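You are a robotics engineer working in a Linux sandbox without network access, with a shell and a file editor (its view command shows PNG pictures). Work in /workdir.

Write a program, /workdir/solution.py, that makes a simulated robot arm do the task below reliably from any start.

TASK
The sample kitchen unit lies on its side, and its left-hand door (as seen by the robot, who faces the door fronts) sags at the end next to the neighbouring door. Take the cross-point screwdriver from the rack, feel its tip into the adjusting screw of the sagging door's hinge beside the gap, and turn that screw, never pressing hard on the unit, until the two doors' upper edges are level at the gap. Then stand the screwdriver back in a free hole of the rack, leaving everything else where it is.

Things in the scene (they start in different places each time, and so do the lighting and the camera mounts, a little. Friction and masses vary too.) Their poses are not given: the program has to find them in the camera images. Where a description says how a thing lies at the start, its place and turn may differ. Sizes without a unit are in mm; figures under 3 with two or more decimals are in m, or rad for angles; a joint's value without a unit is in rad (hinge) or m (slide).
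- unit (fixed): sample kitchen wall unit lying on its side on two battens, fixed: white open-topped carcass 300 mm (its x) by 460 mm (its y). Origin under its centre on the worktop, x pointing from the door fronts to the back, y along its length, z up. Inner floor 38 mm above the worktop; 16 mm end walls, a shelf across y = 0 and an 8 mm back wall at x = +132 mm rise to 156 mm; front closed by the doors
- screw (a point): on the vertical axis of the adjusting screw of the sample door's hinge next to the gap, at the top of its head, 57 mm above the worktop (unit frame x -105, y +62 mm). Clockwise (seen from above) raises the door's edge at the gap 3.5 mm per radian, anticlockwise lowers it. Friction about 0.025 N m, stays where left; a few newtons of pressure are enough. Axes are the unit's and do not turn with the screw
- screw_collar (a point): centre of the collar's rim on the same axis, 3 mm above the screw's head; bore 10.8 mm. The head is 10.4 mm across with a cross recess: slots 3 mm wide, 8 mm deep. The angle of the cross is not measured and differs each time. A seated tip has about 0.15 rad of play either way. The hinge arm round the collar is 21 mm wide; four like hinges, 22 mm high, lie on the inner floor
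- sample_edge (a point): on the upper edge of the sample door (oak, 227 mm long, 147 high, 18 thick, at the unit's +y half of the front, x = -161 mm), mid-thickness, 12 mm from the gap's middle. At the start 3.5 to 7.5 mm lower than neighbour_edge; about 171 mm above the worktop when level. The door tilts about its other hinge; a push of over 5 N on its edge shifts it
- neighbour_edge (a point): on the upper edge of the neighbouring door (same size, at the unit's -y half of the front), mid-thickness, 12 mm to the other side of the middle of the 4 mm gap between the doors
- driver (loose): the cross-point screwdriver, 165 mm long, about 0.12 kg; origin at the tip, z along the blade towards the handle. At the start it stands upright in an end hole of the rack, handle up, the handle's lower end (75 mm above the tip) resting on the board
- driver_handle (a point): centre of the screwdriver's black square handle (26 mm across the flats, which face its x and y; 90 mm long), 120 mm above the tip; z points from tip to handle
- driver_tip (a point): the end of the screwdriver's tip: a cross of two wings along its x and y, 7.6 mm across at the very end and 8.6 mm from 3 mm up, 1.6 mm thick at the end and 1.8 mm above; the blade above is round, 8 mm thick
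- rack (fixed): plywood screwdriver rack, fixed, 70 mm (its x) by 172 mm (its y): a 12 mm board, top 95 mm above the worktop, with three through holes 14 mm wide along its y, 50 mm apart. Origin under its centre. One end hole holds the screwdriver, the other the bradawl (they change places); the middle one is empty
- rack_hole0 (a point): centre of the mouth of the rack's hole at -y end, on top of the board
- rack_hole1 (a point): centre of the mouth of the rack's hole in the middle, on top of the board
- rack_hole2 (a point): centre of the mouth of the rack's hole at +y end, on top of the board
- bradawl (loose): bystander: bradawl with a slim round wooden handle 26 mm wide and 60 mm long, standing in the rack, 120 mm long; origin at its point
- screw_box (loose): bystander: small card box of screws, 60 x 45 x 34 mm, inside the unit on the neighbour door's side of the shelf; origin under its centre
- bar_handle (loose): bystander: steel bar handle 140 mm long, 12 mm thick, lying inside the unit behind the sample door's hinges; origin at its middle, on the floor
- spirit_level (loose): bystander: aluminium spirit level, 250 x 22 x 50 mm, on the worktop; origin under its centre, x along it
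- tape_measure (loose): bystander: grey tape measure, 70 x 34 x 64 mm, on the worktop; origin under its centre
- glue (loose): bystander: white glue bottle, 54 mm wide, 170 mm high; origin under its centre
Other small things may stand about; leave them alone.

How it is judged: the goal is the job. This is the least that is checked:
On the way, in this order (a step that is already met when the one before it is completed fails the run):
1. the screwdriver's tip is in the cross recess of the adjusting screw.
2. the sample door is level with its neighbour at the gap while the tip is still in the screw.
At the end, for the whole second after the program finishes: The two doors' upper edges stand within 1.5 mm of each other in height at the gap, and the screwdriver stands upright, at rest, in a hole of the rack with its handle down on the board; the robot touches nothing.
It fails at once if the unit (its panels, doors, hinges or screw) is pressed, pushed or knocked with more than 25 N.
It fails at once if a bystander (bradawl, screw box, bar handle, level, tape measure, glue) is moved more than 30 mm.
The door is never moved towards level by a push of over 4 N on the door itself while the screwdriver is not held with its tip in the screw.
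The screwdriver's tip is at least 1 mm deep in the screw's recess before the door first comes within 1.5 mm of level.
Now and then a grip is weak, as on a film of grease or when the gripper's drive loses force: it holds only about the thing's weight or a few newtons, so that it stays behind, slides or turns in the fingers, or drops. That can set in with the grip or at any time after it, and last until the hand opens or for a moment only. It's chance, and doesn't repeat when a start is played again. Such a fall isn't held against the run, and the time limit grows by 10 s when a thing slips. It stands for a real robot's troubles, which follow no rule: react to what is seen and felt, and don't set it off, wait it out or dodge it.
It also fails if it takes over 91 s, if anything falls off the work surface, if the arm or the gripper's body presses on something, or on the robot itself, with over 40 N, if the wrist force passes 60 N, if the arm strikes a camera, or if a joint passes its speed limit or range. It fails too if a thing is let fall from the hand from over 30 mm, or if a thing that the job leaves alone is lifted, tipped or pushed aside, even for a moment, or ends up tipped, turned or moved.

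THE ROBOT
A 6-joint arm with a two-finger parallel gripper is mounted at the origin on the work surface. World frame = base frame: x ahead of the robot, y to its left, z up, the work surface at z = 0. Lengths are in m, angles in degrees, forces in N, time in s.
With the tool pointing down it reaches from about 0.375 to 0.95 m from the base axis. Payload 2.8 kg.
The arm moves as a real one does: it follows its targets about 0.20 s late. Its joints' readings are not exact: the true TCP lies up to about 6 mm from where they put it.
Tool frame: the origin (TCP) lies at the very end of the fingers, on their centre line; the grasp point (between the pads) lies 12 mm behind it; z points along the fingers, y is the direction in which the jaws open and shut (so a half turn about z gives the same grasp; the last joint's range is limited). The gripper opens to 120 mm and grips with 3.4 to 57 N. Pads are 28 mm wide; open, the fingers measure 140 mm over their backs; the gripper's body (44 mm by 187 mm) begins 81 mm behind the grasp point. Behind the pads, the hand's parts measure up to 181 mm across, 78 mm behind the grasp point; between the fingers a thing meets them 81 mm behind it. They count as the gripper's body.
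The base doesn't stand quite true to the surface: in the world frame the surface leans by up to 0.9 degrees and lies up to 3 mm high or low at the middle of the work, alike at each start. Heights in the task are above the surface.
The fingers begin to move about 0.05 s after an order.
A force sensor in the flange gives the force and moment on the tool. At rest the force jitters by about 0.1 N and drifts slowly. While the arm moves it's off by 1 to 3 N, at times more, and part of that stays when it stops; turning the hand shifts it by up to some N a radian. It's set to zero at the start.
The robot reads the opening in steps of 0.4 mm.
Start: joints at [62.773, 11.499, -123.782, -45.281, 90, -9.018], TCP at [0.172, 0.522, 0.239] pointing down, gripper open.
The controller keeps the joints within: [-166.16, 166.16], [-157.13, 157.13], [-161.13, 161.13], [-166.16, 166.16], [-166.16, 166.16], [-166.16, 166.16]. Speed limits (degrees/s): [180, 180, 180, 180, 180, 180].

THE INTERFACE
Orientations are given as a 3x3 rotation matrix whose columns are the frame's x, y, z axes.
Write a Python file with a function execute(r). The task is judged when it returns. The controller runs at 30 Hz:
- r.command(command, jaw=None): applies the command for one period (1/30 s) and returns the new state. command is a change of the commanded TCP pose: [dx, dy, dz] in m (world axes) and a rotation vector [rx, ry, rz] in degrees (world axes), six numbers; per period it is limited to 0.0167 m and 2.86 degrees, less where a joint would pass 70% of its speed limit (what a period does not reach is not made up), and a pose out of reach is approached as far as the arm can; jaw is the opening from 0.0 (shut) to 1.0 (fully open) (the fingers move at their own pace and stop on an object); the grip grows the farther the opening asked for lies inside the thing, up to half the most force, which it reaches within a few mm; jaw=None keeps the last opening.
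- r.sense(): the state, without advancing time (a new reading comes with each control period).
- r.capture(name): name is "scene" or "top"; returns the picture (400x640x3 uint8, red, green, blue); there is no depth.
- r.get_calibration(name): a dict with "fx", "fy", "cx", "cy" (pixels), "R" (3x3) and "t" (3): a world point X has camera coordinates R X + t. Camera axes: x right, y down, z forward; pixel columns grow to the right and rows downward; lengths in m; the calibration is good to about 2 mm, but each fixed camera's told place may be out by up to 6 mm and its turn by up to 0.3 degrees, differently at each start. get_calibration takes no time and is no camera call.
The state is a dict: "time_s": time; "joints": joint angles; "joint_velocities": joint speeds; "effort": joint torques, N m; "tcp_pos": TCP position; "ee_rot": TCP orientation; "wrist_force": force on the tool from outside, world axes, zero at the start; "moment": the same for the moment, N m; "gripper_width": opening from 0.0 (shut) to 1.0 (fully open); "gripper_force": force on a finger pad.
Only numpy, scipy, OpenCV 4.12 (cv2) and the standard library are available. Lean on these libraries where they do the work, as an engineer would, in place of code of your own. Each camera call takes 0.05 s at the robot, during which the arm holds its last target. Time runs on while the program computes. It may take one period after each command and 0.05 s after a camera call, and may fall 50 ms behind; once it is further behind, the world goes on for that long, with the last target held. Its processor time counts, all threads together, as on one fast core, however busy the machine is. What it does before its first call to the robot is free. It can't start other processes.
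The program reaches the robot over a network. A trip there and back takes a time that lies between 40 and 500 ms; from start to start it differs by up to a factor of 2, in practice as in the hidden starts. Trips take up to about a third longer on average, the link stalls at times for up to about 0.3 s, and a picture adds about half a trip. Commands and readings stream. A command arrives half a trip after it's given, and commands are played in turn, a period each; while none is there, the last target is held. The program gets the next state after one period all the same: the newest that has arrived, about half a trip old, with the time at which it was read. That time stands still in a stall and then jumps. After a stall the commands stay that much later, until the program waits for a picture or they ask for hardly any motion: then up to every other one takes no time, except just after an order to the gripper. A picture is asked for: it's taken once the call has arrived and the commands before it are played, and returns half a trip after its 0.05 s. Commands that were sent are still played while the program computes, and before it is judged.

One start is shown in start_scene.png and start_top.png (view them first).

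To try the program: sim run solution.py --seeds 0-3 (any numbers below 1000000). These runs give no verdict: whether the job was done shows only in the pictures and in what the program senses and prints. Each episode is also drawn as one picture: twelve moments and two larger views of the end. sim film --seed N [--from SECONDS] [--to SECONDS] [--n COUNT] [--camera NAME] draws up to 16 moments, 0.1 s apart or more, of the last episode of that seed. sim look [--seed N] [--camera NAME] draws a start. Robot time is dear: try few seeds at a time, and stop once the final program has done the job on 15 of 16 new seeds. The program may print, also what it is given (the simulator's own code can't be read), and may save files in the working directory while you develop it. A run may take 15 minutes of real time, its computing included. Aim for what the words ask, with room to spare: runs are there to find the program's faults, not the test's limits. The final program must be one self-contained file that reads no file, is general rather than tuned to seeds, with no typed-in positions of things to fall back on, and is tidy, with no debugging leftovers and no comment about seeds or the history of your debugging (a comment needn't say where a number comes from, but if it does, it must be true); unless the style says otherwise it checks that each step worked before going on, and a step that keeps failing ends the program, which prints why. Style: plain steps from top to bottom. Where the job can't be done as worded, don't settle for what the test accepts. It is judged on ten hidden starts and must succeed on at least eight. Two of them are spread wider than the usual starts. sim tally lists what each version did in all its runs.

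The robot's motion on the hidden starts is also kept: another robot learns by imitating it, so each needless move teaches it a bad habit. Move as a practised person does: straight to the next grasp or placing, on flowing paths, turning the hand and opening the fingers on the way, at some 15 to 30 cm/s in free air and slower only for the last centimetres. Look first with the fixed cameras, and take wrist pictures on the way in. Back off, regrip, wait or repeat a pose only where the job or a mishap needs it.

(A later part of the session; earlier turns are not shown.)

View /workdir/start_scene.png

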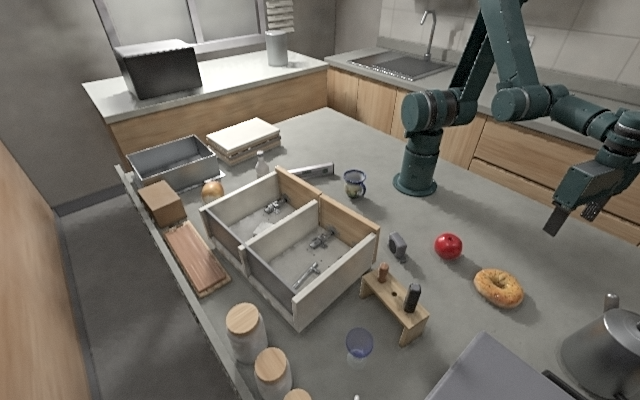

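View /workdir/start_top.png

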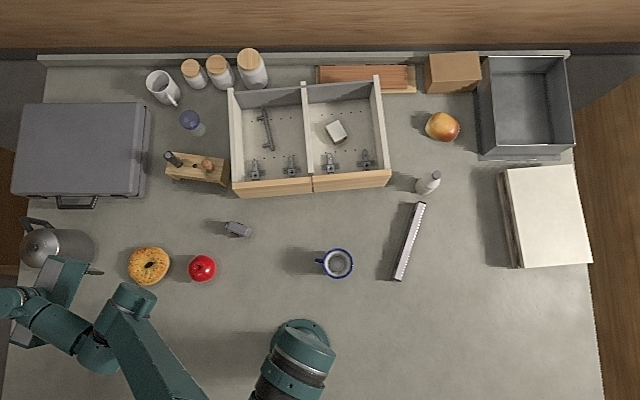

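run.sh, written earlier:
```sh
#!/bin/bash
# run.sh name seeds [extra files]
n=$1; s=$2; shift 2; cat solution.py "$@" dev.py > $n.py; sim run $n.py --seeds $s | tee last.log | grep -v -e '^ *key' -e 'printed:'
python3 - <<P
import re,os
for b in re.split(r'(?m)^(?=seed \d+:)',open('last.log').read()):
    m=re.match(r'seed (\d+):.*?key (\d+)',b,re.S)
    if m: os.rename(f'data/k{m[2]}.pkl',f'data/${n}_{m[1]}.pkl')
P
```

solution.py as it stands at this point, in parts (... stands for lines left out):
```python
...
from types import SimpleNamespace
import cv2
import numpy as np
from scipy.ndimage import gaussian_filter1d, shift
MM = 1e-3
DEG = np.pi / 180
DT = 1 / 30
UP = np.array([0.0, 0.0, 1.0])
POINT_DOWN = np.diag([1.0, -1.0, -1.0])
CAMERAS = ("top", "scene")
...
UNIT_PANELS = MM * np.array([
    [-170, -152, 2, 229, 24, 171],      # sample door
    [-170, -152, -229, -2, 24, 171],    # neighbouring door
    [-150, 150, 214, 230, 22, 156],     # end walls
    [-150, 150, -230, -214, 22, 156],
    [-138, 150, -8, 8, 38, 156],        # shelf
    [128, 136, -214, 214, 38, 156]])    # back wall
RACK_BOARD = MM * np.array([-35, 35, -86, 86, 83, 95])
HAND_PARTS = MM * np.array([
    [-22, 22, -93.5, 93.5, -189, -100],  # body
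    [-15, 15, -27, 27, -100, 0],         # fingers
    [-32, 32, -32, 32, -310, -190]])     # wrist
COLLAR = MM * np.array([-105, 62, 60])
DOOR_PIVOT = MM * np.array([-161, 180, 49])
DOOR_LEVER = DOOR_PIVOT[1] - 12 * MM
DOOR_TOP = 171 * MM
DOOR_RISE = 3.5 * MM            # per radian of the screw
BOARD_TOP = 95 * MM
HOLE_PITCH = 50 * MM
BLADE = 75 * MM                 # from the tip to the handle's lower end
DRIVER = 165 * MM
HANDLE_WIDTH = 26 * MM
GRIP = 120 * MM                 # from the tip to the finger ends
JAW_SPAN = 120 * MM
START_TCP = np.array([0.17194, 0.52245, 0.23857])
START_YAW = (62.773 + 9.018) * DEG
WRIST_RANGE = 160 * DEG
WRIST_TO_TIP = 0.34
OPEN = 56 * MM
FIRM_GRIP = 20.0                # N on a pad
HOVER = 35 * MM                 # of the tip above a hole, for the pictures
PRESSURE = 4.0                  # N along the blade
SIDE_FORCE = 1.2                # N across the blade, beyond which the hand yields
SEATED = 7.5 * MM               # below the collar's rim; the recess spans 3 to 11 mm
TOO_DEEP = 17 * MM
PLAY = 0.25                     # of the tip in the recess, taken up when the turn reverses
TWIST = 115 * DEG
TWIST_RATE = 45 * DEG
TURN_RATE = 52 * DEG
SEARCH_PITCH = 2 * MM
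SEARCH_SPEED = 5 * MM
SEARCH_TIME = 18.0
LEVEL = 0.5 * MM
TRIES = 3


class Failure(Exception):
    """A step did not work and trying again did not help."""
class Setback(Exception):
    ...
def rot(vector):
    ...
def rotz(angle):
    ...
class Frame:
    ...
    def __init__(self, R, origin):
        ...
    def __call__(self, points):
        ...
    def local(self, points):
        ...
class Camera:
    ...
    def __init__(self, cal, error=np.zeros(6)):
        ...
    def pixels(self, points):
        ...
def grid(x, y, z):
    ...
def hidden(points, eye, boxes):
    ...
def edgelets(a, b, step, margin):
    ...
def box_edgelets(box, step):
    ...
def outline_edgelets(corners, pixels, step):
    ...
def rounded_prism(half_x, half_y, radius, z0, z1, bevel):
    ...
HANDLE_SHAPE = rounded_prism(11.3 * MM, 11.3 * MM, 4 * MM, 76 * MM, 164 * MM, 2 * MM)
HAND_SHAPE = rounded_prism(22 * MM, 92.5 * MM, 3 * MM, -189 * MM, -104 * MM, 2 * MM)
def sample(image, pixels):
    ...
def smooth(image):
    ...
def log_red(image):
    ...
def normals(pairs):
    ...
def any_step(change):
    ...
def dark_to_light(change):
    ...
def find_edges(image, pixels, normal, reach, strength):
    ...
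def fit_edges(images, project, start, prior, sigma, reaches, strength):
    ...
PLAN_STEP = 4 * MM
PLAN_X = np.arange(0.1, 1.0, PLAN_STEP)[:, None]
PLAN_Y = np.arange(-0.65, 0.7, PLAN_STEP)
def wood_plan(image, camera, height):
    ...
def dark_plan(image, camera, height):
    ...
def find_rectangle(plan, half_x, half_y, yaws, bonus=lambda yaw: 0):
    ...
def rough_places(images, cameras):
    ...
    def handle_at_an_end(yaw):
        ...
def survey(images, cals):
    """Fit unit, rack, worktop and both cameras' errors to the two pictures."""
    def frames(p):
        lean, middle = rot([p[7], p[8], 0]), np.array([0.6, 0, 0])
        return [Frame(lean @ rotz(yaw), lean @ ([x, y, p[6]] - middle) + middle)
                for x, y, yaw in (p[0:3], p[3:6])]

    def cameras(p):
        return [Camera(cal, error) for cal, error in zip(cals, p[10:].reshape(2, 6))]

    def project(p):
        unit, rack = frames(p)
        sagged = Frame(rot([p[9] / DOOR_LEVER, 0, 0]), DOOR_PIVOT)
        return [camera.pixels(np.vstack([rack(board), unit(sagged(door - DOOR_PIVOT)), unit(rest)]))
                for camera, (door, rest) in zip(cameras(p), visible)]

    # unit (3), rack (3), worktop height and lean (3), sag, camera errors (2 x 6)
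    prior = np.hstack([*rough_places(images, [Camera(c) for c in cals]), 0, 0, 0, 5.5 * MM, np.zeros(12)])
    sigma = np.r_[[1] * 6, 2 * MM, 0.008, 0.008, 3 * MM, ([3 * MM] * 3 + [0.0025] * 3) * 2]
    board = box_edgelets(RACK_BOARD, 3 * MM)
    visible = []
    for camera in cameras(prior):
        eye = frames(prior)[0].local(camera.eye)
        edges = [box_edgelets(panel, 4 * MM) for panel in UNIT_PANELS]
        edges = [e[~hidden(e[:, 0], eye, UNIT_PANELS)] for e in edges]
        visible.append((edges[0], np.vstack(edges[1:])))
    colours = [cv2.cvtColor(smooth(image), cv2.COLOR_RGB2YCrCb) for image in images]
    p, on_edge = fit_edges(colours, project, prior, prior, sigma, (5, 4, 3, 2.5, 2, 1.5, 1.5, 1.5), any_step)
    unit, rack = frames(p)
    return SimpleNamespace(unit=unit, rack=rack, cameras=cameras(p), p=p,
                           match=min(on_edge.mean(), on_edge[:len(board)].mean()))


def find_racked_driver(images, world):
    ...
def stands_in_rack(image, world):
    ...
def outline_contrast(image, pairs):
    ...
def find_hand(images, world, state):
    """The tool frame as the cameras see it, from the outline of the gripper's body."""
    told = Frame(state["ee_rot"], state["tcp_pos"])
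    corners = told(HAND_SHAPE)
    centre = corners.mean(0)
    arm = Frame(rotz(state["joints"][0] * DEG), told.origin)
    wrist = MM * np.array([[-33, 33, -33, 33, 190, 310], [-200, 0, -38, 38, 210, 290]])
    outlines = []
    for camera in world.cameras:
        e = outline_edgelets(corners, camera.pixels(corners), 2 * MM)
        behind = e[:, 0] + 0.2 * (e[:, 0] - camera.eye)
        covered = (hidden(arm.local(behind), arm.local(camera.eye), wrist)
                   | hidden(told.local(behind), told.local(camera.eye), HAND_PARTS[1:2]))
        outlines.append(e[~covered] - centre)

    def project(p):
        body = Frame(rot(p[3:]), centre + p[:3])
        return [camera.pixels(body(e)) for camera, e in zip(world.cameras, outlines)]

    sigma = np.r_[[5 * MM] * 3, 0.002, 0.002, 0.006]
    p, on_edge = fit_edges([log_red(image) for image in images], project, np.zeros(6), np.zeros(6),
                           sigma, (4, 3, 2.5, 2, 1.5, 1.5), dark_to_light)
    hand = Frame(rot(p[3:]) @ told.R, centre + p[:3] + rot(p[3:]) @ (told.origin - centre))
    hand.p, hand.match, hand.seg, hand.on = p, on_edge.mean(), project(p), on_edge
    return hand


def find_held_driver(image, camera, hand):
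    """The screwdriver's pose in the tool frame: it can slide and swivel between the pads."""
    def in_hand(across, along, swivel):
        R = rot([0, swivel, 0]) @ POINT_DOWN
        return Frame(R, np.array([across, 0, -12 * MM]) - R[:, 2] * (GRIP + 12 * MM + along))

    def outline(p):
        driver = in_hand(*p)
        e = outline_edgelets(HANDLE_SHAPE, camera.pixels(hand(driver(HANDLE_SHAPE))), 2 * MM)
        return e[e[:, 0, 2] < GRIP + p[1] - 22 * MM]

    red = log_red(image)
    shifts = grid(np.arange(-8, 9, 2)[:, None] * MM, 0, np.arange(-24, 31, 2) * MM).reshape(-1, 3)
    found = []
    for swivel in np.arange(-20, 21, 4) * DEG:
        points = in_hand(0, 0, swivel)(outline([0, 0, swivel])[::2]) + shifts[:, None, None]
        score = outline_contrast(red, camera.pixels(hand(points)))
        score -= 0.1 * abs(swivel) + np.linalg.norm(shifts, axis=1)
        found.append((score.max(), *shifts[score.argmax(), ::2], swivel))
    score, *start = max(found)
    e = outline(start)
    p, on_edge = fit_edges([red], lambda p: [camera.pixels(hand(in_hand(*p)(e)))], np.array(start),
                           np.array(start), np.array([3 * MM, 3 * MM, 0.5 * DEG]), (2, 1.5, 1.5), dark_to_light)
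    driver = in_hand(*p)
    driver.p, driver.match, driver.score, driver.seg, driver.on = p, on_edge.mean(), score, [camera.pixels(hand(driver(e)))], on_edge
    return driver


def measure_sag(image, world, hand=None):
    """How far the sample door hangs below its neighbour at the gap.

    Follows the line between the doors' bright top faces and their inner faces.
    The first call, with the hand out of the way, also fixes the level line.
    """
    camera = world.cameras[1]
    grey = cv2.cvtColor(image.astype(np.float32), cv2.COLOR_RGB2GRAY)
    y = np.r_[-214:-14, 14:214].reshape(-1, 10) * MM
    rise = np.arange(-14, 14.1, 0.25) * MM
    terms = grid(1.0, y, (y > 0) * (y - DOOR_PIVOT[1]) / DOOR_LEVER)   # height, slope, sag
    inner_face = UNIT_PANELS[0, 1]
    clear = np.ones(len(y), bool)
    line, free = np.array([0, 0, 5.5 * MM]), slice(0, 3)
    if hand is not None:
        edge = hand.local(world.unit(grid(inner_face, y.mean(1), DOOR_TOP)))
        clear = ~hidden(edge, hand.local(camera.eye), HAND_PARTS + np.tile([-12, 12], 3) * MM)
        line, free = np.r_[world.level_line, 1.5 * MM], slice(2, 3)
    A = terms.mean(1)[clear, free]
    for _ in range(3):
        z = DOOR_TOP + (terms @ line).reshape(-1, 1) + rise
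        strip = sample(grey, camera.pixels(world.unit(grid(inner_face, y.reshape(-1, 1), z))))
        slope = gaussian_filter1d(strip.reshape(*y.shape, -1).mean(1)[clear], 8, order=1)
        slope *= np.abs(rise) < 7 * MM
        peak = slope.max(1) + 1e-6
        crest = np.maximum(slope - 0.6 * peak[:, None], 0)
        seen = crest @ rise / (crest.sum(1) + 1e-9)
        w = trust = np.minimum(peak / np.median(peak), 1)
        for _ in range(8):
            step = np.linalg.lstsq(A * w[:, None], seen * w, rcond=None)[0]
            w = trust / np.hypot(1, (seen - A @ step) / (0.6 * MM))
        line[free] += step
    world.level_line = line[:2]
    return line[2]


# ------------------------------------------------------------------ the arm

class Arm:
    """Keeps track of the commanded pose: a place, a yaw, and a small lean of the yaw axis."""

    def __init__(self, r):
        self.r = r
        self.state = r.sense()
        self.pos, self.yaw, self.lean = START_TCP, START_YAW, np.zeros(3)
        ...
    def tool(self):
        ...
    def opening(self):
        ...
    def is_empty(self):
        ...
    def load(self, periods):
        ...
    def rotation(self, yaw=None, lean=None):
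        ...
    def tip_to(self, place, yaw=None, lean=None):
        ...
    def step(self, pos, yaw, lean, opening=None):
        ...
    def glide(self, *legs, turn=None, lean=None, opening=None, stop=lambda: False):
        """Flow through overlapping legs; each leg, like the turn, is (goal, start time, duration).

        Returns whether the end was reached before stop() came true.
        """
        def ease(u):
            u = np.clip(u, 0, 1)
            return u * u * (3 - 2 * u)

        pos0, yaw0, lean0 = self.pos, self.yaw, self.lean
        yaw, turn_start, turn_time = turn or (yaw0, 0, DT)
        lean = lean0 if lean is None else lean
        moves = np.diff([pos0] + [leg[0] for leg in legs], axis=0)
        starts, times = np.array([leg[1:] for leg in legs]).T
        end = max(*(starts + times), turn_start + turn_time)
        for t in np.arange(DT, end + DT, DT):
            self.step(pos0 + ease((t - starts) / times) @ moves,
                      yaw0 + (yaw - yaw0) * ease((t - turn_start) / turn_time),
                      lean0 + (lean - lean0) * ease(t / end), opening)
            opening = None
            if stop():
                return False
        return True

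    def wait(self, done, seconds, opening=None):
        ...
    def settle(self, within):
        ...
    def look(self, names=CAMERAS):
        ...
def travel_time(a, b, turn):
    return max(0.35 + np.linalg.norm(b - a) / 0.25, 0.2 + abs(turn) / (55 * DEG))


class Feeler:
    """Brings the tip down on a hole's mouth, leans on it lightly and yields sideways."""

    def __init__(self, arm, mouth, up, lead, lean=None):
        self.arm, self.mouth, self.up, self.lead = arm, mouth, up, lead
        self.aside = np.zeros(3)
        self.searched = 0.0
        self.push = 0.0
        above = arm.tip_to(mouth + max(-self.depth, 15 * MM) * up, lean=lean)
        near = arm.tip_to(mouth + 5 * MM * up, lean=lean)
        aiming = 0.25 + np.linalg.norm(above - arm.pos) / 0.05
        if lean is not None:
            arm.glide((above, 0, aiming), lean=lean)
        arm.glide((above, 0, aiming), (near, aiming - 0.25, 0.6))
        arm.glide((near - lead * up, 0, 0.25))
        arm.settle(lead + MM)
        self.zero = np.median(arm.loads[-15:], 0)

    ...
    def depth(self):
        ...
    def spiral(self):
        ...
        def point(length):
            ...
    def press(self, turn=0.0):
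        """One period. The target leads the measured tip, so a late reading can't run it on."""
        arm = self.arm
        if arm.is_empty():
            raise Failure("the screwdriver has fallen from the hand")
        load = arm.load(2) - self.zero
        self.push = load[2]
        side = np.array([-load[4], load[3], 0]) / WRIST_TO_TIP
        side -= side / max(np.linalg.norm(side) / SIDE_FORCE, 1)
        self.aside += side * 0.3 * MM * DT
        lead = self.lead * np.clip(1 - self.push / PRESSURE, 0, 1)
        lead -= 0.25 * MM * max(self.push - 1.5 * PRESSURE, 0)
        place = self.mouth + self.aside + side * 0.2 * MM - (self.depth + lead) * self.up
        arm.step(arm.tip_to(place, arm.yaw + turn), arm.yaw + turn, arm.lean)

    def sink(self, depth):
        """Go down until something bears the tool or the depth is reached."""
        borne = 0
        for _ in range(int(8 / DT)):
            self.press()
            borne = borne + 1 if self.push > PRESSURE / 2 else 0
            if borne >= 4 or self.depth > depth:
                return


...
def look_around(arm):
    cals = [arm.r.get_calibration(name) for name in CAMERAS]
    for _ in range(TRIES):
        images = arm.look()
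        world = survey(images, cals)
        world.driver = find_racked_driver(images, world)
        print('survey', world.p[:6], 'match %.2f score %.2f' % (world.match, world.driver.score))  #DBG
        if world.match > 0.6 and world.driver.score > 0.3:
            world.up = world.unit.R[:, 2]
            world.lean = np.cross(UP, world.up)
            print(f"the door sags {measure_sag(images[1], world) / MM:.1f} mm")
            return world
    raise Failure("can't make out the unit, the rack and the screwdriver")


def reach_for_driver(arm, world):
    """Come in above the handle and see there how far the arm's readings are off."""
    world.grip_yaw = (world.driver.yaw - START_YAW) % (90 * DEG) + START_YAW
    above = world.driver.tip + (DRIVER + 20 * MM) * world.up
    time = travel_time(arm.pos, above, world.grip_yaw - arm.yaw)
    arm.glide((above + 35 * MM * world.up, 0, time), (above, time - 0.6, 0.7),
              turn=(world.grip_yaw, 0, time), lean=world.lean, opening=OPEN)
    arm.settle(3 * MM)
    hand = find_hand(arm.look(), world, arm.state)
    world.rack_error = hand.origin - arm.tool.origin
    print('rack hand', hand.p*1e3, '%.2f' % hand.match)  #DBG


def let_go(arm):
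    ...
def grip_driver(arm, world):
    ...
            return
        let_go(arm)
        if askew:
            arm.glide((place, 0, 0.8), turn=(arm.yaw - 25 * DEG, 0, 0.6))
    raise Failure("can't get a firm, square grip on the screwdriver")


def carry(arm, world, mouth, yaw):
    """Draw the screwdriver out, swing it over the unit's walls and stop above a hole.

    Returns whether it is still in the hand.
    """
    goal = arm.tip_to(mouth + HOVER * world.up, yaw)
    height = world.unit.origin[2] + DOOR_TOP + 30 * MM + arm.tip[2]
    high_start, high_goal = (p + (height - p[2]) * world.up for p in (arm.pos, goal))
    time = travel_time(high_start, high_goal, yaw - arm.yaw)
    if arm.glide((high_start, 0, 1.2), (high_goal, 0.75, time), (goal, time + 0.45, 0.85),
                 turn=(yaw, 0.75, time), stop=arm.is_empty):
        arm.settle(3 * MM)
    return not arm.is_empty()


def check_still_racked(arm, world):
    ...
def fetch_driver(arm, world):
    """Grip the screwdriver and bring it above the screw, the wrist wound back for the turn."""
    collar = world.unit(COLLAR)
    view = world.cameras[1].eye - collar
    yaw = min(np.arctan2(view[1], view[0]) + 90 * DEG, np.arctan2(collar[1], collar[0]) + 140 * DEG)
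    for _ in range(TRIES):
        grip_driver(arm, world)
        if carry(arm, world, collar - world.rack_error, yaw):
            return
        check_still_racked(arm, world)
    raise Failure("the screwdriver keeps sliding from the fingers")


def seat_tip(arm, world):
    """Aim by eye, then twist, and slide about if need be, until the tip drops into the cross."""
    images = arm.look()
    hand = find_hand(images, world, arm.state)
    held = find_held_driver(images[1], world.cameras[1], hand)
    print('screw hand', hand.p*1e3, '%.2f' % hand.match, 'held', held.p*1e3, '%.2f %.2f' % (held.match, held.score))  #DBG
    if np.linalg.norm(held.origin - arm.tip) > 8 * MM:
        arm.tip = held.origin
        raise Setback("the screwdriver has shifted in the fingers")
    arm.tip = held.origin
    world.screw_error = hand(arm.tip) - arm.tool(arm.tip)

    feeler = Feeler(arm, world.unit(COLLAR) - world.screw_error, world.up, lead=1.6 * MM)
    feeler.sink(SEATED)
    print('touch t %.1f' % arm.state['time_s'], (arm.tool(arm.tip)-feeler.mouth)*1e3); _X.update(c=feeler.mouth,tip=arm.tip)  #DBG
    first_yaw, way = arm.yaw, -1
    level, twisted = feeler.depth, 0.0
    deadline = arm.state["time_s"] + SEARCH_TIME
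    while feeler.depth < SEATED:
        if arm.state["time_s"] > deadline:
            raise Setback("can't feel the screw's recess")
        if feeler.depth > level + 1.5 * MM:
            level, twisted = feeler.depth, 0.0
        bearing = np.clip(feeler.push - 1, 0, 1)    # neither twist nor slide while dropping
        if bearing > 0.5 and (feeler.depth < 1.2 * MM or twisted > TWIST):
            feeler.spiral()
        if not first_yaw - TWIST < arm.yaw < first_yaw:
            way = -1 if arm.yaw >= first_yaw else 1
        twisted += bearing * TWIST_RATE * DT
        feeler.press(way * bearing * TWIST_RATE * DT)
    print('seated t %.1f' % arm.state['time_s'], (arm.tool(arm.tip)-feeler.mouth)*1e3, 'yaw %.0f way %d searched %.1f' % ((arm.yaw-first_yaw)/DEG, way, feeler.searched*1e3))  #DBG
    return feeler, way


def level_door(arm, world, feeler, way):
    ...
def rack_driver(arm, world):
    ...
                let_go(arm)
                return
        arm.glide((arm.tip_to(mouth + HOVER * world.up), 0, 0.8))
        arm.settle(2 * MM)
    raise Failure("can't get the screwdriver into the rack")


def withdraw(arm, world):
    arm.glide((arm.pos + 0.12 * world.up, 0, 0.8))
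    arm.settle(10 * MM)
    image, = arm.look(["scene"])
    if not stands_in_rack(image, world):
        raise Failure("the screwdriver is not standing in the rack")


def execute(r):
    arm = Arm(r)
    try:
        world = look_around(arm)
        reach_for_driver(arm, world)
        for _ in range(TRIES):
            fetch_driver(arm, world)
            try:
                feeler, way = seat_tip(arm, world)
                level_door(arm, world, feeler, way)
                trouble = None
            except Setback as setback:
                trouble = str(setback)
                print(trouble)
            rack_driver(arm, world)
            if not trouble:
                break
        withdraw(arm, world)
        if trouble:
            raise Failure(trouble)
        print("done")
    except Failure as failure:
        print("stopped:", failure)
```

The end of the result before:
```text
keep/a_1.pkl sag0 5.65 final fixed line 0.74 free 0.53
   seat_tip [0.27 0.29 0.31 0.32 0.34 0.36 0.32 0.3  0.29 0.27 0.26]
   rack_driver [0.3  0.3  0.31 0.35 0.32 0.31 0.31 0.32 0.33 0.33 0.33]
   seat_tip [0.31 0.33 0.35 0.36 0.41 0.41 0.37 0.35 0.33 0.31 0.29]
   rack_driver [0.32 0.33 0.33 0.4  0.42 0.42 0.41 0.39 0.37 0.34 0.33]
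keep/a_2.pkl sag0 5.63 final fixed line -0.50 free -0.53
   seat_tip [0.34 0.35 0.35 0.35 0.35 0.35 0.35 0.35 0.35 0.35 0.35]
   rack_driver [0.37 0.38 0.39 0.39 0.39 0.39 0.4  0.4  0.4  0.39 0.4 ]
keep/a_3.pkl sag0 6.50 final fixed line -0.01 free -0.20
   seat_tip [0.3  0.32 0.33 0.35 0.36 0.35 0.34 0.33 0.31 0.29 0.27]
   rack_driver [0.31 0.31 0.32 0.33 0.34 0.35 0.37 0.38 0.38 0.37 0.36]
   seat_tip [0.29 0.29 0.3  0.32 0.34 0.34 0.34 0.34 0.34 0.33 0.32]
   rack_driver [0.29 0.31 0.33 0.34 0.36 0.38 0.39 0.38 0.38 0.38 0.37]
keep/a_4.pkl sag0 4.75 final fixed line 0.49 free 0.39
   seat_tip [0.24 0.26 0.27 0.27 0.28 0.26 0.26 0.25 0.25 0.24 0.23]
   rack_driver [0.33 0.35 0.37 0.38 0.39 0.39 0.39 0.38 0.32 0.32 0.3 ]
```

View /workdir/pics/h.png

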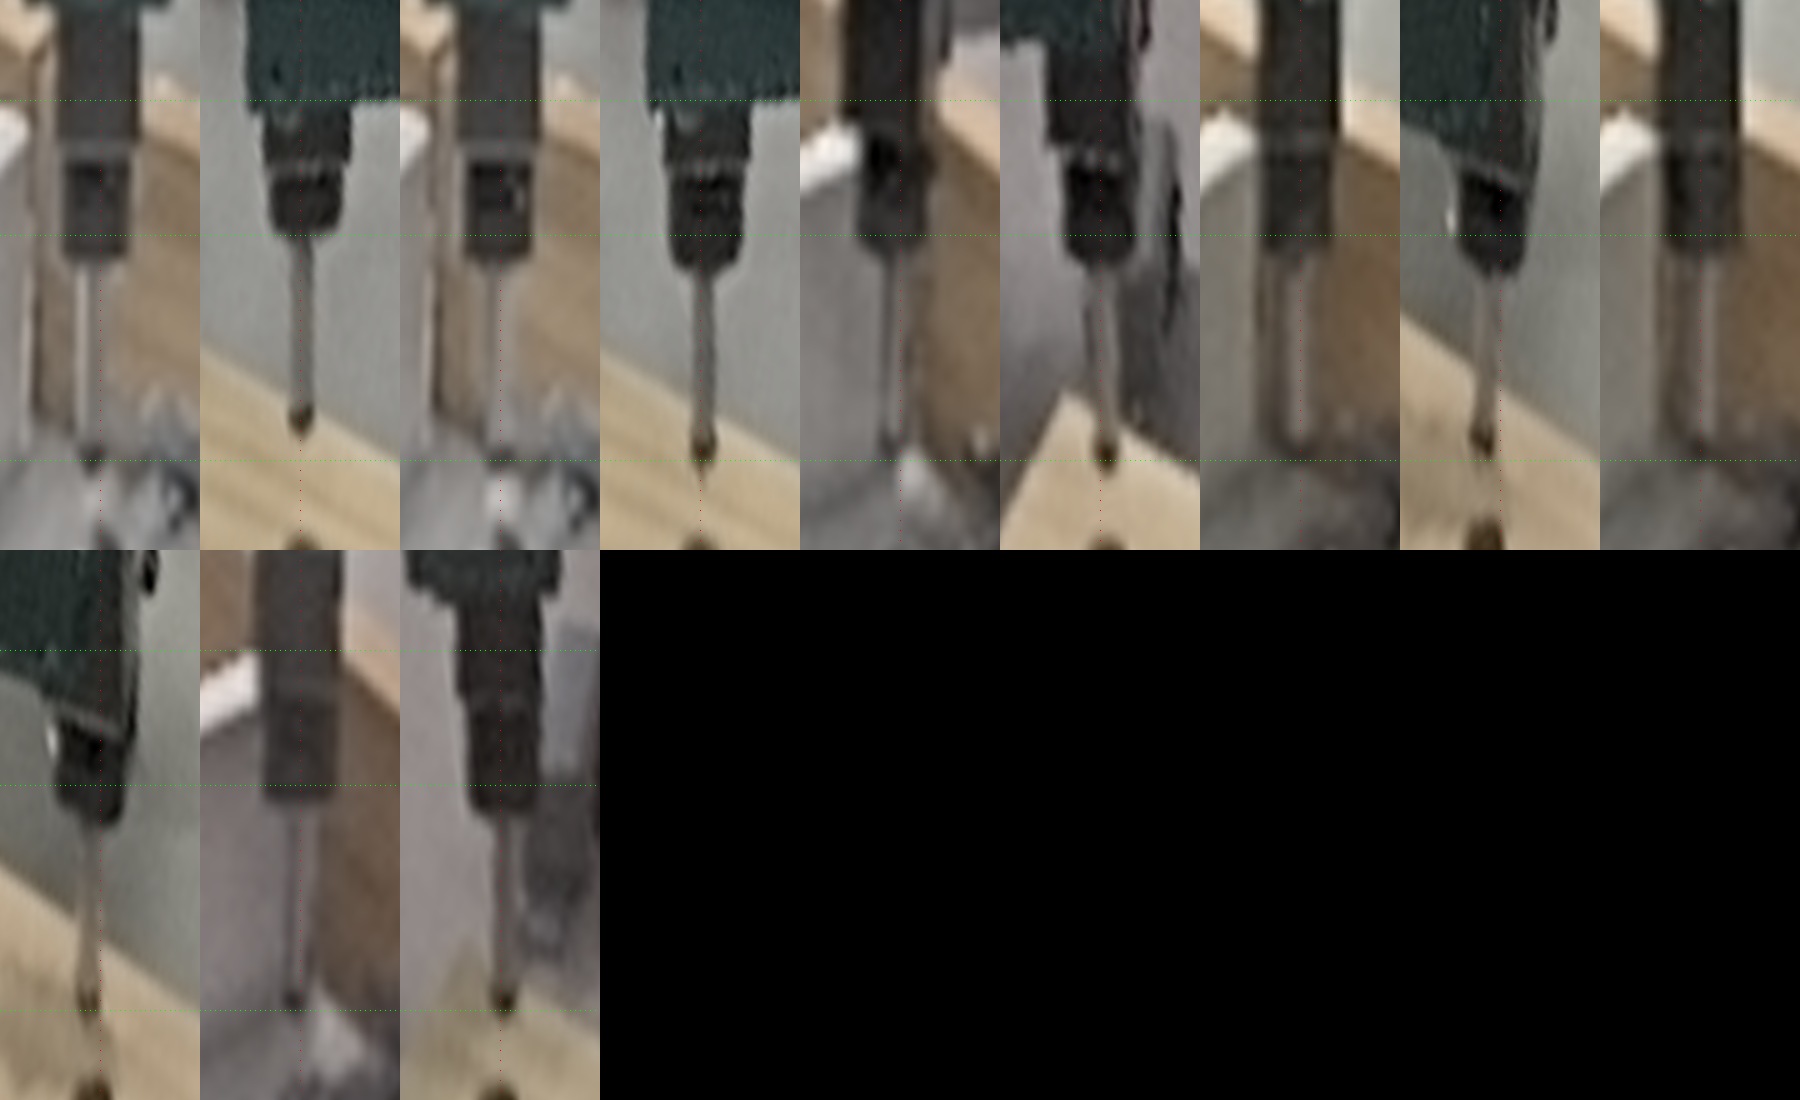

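```bash
cd /workdir; cat > ed.py <<'E'
s=open('solution.py').read()
def rep(a,b):
    global s
    assert s.count(a)==1,(s.count(a),a)
    s=s.replace(a,b)
def between(a,b,new):
    global s
    i=s.index(a); j=s.index(b,i) if b else len(s); s=s[:i]+new+s[j:]
def save(): open('solution.py','w').write(s)
E
python3 - <<'E'
from ed import *
between("def find_held_driver","def measure_sag",'''def find_held_driver(image, camera, hand, tip, sideways):
    """Where the tip now is in the tool frame, and how far the blade slants along the tool's x.

    Looks for the handle's lower end and the dark tip, round their last known places.
    """
    red = log_red(image)
    across = np.arange(-sideways, sideways + 0.1 * MM, 0.5 * MM)
    tip_across = np.arange(-2 * sideways, 2 * sideways + 0.1 * MM, 0.5 * MM)
    along = np.arange(-20, 31) * MM

    driver = Frame(POINT_DOWN, tip)
    outline = outline_edgelets(HANDLE_SHAPE, camera.pixels(hand(driver(HANDLE_SHAPE))), 2.5 * MM)
    lower_end = driver(outline[outline[:, 0, 2] < BLADE + 22 * MM])
    moved = lower_end + grid(across, 0, along[:, None]).reshape(-1, 1, 1, 3)
    handle_score = outline_contrast(red, camera.pixels(hand(moved))).reshape(len(along), -1)

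    spot = camera.pixels(hand(driver(4 * MM * UP) + grid(tip_across, 0, along[:, None])))
    around = np.min([sample(red, spot + step) for step in ((-2.2, 0), (2.2, 0), (0, 2.2))], 0)
    tip_score = 0.3 * np.clip(around - sample(red, spot), 0, 0.6)

    slant = (tip_across - across[:, None]) / BLADE
    score = (handle_score[:, :, None] + tip_score[:, None] - np.minimum(2 * np.abs(slant), 0.08)
             - 2 * np.abs(along)[:, None, None])
    places = grid(along[:, None, None], across[:, None], tip_across).reshape(-1, 3)
    close = np.abs(places - places[score.argmax()]).max(1) < 3 * MM
    z, x, tip_x = np.average(places[close], 0, np.exp((score.ravel()[close] - score.max()) / 0.015))
    print('   held z %.1f x %.1f tipx %.1f score %.2f tip %.2f' % (z*1e3, (x+tip[0])*1e3, (tip_x+tip[0])*1e3, score.max(), tip_score[np.unravel_index(score.argmax(),score.shape)[::2]]))  #DBG
    return tip + [tip_x, 0, z if abs(z) > SLID else 0], (tip_x - x) / BLADE


''')
rep("    hand.p, hand.match, hand.seg, hand.on = p, on_edge.mean(), project(p), on_edge\n","    print('   hand', p*1e3, '%.2f' % on_edge.mean())  #DBG\n")
rep("    print('rack hand', hand.p*1e3, '%.2f' % hand.match)  #DBG\n","")
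rep(" cameras=cameras(p), p=p,"," cameras=cameras(p),")
rep("line, free = np.r_[world.level_line, 1.5 * MM], slice(2, 3)","line, free = np.r_[world.level_line, expected], slice(2, 3)")
rep("line, free = np.array([0, 0, 5.5 * MM]), slice(0, 3)","line, free = np.array([0, 0, expected]), slice(0, 3)")
rep("def measure_sag(image, world, hand=None)","def measure_sag(image, world, expected, hand=None)")
rep('''            print(f"the door sags {measure_sag(images[1], world) / MM:.1f} mm")''','''            world.sag = measure_sag(images[1], world, 5.5 * MM)
            print(f"the door sags {world.sag / MM:.1f} mm")''')
between("HOVER = ","PLAY =",'''SLID = 3 * MM                   # the least slide in the fingers that a picture shows for sure
SCREW_HOVER = 55 * MM           # heights of the tip for the pictures before it goes in
RACK_HOVER = 25 * MM
PRESSURE = 5.0                  # N along the blade
BORNE = 3.3                     # N; more than the friction of sliding into a hole
SIDE_FORCE = 1.2                # N across the blade, beyond which the hand yields
IN_COLLAR = 0.5 * MM            # depths below the collar's rim; the recess spans 3 to 11 mm
SEATED = 6.5 * MM
TOO_DEEP = 15 * MM
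''')
rep("SEARCH_TIME = 18.0","SEARCH_TIME = 16.0")
between("    def __init__(self, arm, mouth","    @property\n    def depth",'''    def __init__(self, arm, mouth, up, lead):
        self.arm, self.mouth, self.up, self.lead = arm, mouth, up, lead
        self.aside = np.zeros(3)
        self.searched = self.push = 0.0
        self.first_yaw, self.way = arm.yaw, CLOCKWISE
        above = arm.tip_to(mouth - self.depth * up)
        aiming = np.linalg.norm(above - arm.pos) / 0.05
        arm.glide((above, 0, 0.25 + aiming), (arm.tip_to(mouth + 4 * MM * up), aiming, 0.7))
        arm.settle(lead + 0.5 * MM)
        self.zero = np.median(arm.loads[-15:], 0)

''')
rep("self.push > PRESSURE / 2 else 0","self.push > BORNE else 0")
rep("self.push - 1.5 * PRESSURE","self.push - 1.4 * PRESSURE")
rep("def carry(arm, world, mouth, yaw):","def carry(arm, world, place, yaw):")
rep("and stop above a hole.","and bring its tip to a place.")
rep("goal = arm.tip_to(mouth + HOVER * world.up, yaw)","goal = arm.tip_to(place, yaw)")
rep("collar - world.rack_error, yaw)","collar - world.rack_error + SCREW_HOVER * world.up, yaw)")
between("def seat_tip","def withdraw",'''def touch_screw(arm, world):
    """Aim by eye and lower the tip until it rests on the hinge or in the screw."""
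    images = arm.look()
    hand = find_hand(images, world, arm.state)
    arm.tip, slant = find_held_driver(images[1], world.cameras[1], hand, arm.tip, 7 * MM)
    if abs(slant) > 4 * DEG:
        raise Setback("the screwdriver has turned in the fingers")
    world.screw_error = hand(arm.tip) - arm.tool(arm.tip)
    feeler = Feeler(arm, world.unit(COLLAR) - world.screw_error, world.up, lead=2 * MM)
    feeler.sink(SEATED)
    print('touch t %.1f' % arm.state['time_s'], (arm.tool(arm.tip)-feeler.mouth)*1e3); _X.update(c=feeler.mouth,tip=arm.tip)  #DBG
    return feeler


def seat_tip(arm, feeler):
    """Twist, and slide about if need be, until the tip has dropped into the cross."""
    deadline = arm.state["time_s"] + SEARCH_TIME
    while feeler.depth < SEATED:
        resting, twisted = feeler.depth, 0.0
        while feeler.depth < resting + 0.9 * MM:
            if arm.state["time_s"] > deadline:
                raise Setback("can't feel the screw's recess")
            if feeler.push < 1.0:
                feeler.press()
                continue
            if resting < IN_COLLAR or twisted > TWIST:
                feeler.spiral()
            if arm.yaw > feeler.first_yaw:
                feeler.way = CLOCKWISE
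            elif arm.yaw < feeler.first_yaw - TWIST:
                feeler.way = -CLOCKWISE
            twisted += TWIST_RATE * DT
            feeler.press(feeler.way * TWIST_RATE * DT)
        feeler.sink(SEATED)
        print('drop t %.1f' % arm.state['time_s'], (arm.tool(arm.tip)-feeler.mouth)*1e3, 'yaw %.0f way %d searched %.1f' % ((arm.yaw-feeler.first_yaw)/DEG, feeler.way, feeler.searched*1e3))  #DBG


def renew_grip(arm):
    """With the tip borne, ease the fingers just off the handle and close them again."""
    print("the grip is weak: taking a new one")
    arm.glide((arm.pos, 0, 0.12), opening=arm.opening + 8 * MM)
    arm.glide((arm.pos, 0, 0.5), opening=0.0)


def turn_screw(arm, feeler, angle):
    if angle * feeler.way < 0:
        feeler.way = -feeler.way
        angle += feeler.way * PLAY
    if abs(arm.state["joints"][5] * DEG - angle) > WRIST_RANGE:
        raise Setback("the wrist has no turn left")
    periods = int((0.25 + abs(angle) / TURN_RATE) / DT)
    shares = np.diff(ease(np.arange(periods + 7) / periods))    # the last periods let the wrist catch up
    for share in shares:
        feeler.press(angle * share)
        if feeler.depth > TOO_DEEP:
            return


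def level_door(arm, world, feeler):
    """Seat the tip and turn the screw by what the door sags, until the camera shows it level."""
    before_turn = np.inf
    for _ in range(3 * TRIES):
        seat_tip(arm, feeler)
        image, = arm.look(["scene"])
        hand = Frame(arm.tool.R, arm.tool.origin + world.screw_error)
        sag = world.sag = measure_sag(image, world, world.sag, hand)
        tip, _ = find_held_driver(image, world.cameras[1], hand, arm.tip, 0)
        print('t %.1f sag %.2f' % (arm.state['time_s'], sag*1e3), (arm.tool(arm.tip)-feeler.mouth)*1e3, 'yaw %.0f push %.1f gf %.1f' % (arm.yaw/DEG, feeler.push, arm.state['gripper_force']))  #DBG
        if tip[2] < arm.tip[2] or arm.state["gripper_force"] < FIRM_GRIP:
            arm.tip = tip
            renew_grip(arm)
            feeler.sink(SEATED)
            before_turn = np.inf
        elif abs(sag) < LEVEL:
            print(f"the doors are level to {abs(sag) / MM:.1f} mm")
            return
        elif feeler.depth > TOO_DEEP or (abs(sag) > 1.5 * MM and abs(sag - before_turn) < 0.5 * MM):
            raise Setback("the door does not follow the screwdriver")
        else:
            turn_screw(arm, feeler, CLOCKWISE * sag / DOOR_RISE)
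            before_turn, world.sag = sag, sag / 3


def rack_driver(arm, world):
    """Stand the screwdriver in the hole it came from and open the fingers."""
    mouth = world.driver.hole - world.rack_error
    hover = mouth + RACK_HOVER * world.up
    yaw = min(world.grip_yaw, world.grip_yaw - np.pi, key=lambda y: abs(y - arm.yaw))
    if not carry(arm, world, hover, yaw):
        raise Failure("the screwdriver has fallen from the hand")
    for _ in range(TRIES):
        image, = arm.look(["scene"])
        hand = Frame(arm.tool.R, arm.tool.origin + world.rack_error)
        arm.tip, slant = find_held_driver(image, world.cameras[1], hand, arm.tip, 8 * MM)
        if abs(slant) > 3 * DEG:
            upright = arm.lean - slant * hand.R[:, 1]
            arm.glide((arm.tip_to(hover, lean=upright), 0, 0.6), lean=upright)
            arm.settle(3 * MM)
        if lower_into_hole(arm, Feeler(arm, mouth, world.up, lead=4 * MM)):
            let_go(arm)
            return
        arm.glide((arm.tip_to(hover), 0, 0.8))
        arm.settle(2 * MM)
    raise Failure("can't get the screwdriver into the rack")


def lower_into_hole(arm, feeler):
    """Feel the tip into the rack's hole and lower it. Returns whether the handle is on the board."""
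    def blocked():
        return arm.load(2)[2] - feeler.zero[2] > 1.4 * PRESSURE

    deadline = arm.state["time_s"] + SEARCH_TIME / 2
    while feeler.depth < 3 * MM:
        if arm.state["time_s"] > deadline:
            return False
        if feeler.push > BORNE:
            feeler.spiral()
        feeler.press()
    nearly_down = arm.tip_to(feeler.mouth + feeler.aside - (BLADE - 3 * MM) * feeler.up)
    if arm.glide((nearly_down, 0, 0.8), stop=blocked):
        arm.wait(lambda: blocked() or feeler.depth > BLADE - 5 * MM, 1.0)
    feeler.lead = 2 * MM
    feeler.sink(BLADE + 4 * MM)
    print('set down t %.1f' % arm.state['time_s'], (arm.tool(arm.tip)-feeler.mouth)*1e3, 'searched %.1f' % (feeler.searched*1e3), arm.load(2)-feeler.zero)  #DBG
    return feeler.depth > BLADE - 6 * MM


''')
rep('''                feeler, way = seat_tip(arm, world)
                level_door(arm, world, feeler, way)
''','''                level_door(arm, world, touch_screw(arm, world))
''')
rep('''        def ease(u):
            u = np.clip(u, 0, 1)
            return u * u * (3 - 2 * u)

''','')
rep('''class Arm:''','''def ease(u):
    u = np.clip(u, 0, 1)
    return u * u * (3 - 2 * u)


class Arm:''')
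save()
E
./run.sh v 5-8
```

```text
seed 5: ran (2.59 s, 0.92 s of it while the program computed)
  peaks (forces smoothed over 0.04 s; joint_speed as a share of its limit): {'wrist_N': 1.05, 'joint_speed': 0.01}
    Traceback (most recent call last):
      File "/workdir/v.py", line 865, in execute
        try:_ex(r)
            ~~~^^^
      File "/workdir/v.py", line 831, in execute
        world = look_around(arm)
      File "/workdir/v.py", line 609, in look_around
        print('survey', world.p[:6], 'match %.2f score %.2f' % (world.match, world.driver.score))  #DBG
                        ^^^^^^^
    AttributeError: 'types.SimpleNamespace' object has no attribute 'p'
    
seed 6: ran (2.58 s, 0.86 s of it while the program computed)
  peaks (forces smoothed over 0.04 s; joint_speed as a share of its limit): {'wrist_N': 1.05, 'joint_speed': 0.01}
    Traceback (most recent call last):
      File "/workdir/v.py", line 865, in execute
        try:_ex(r)
            ~~~^^^
      File "/workdir/v.py", line 831, in execute
        world = look_around(arm)
      File "/workdir/v.py", line 609, in look_around
        print('survey', world.p[:6], 'match %.2f score %.2f' % (world.match, world.driver.score))  #DBG
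                        ^^^^^^^
    AttributeError: 'types.SimpleNamespace' object has no attribute 'p'
    
seed 7: ran (2.54 s, 0.86 s of it while the program computed)
  peaks (forces smoothed over 0.04 s; joint_speed as a share of its limit): {'wrist_N': 1.05, 'joint_speed': 0.01}
    Traceback (most recent call last):
      File "/workdir/v.py", line 865, in execute
        try:_ex(r)
            ~~~^^^
      File "/workdir/v.py", line 831, in execute
        world = look_around(arm)
      File "/workdir/v.py", line 609, in look_around
        print('survey', world.p[:6], 'match %.2f score %.2f' % (world.match, world.driver.score))  #DBG
                        ^^^^^^^
    AttributeError: 'types.SimpleNamespace' object has no attribute 'p'
    
seed 8: ran (2.73 s, 0.84 s of it while the program computed)
  peaks (forces smoothed over 0.04 s; joint_speed as a share of its limit): {'wrist_N': 1.05, 'joint_speed': 0.01}
    Traceback (most recent call last):
      File "/workdir/v.py", line 865, in execute
        try:_ex(r)
            ~~~^^^
      File "/workdir/v.py", line 831, in execute
        world = look_around(arm)
      File "/workdir/v.py", line 609, in look_around
        print('survey', world.p[:6], 'match %.2f score %.2f' % (world.match, world.driver.score))  #DBG
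                        ^^^^^^^
    AttributeError: 'types.SimpleNamespace' object has no attribute 'p'
    
seed 5 drawn, picture: /workdir/pics/film_30_5.png
seed 6 drawn, picture: /workdir/pics/film_30_6.png
seed 7 drawn, picture: /workdir/pics/film_30_7.png
seed 8 drawn, picture: /workdir/pics/film_30_8.png
4 run
```

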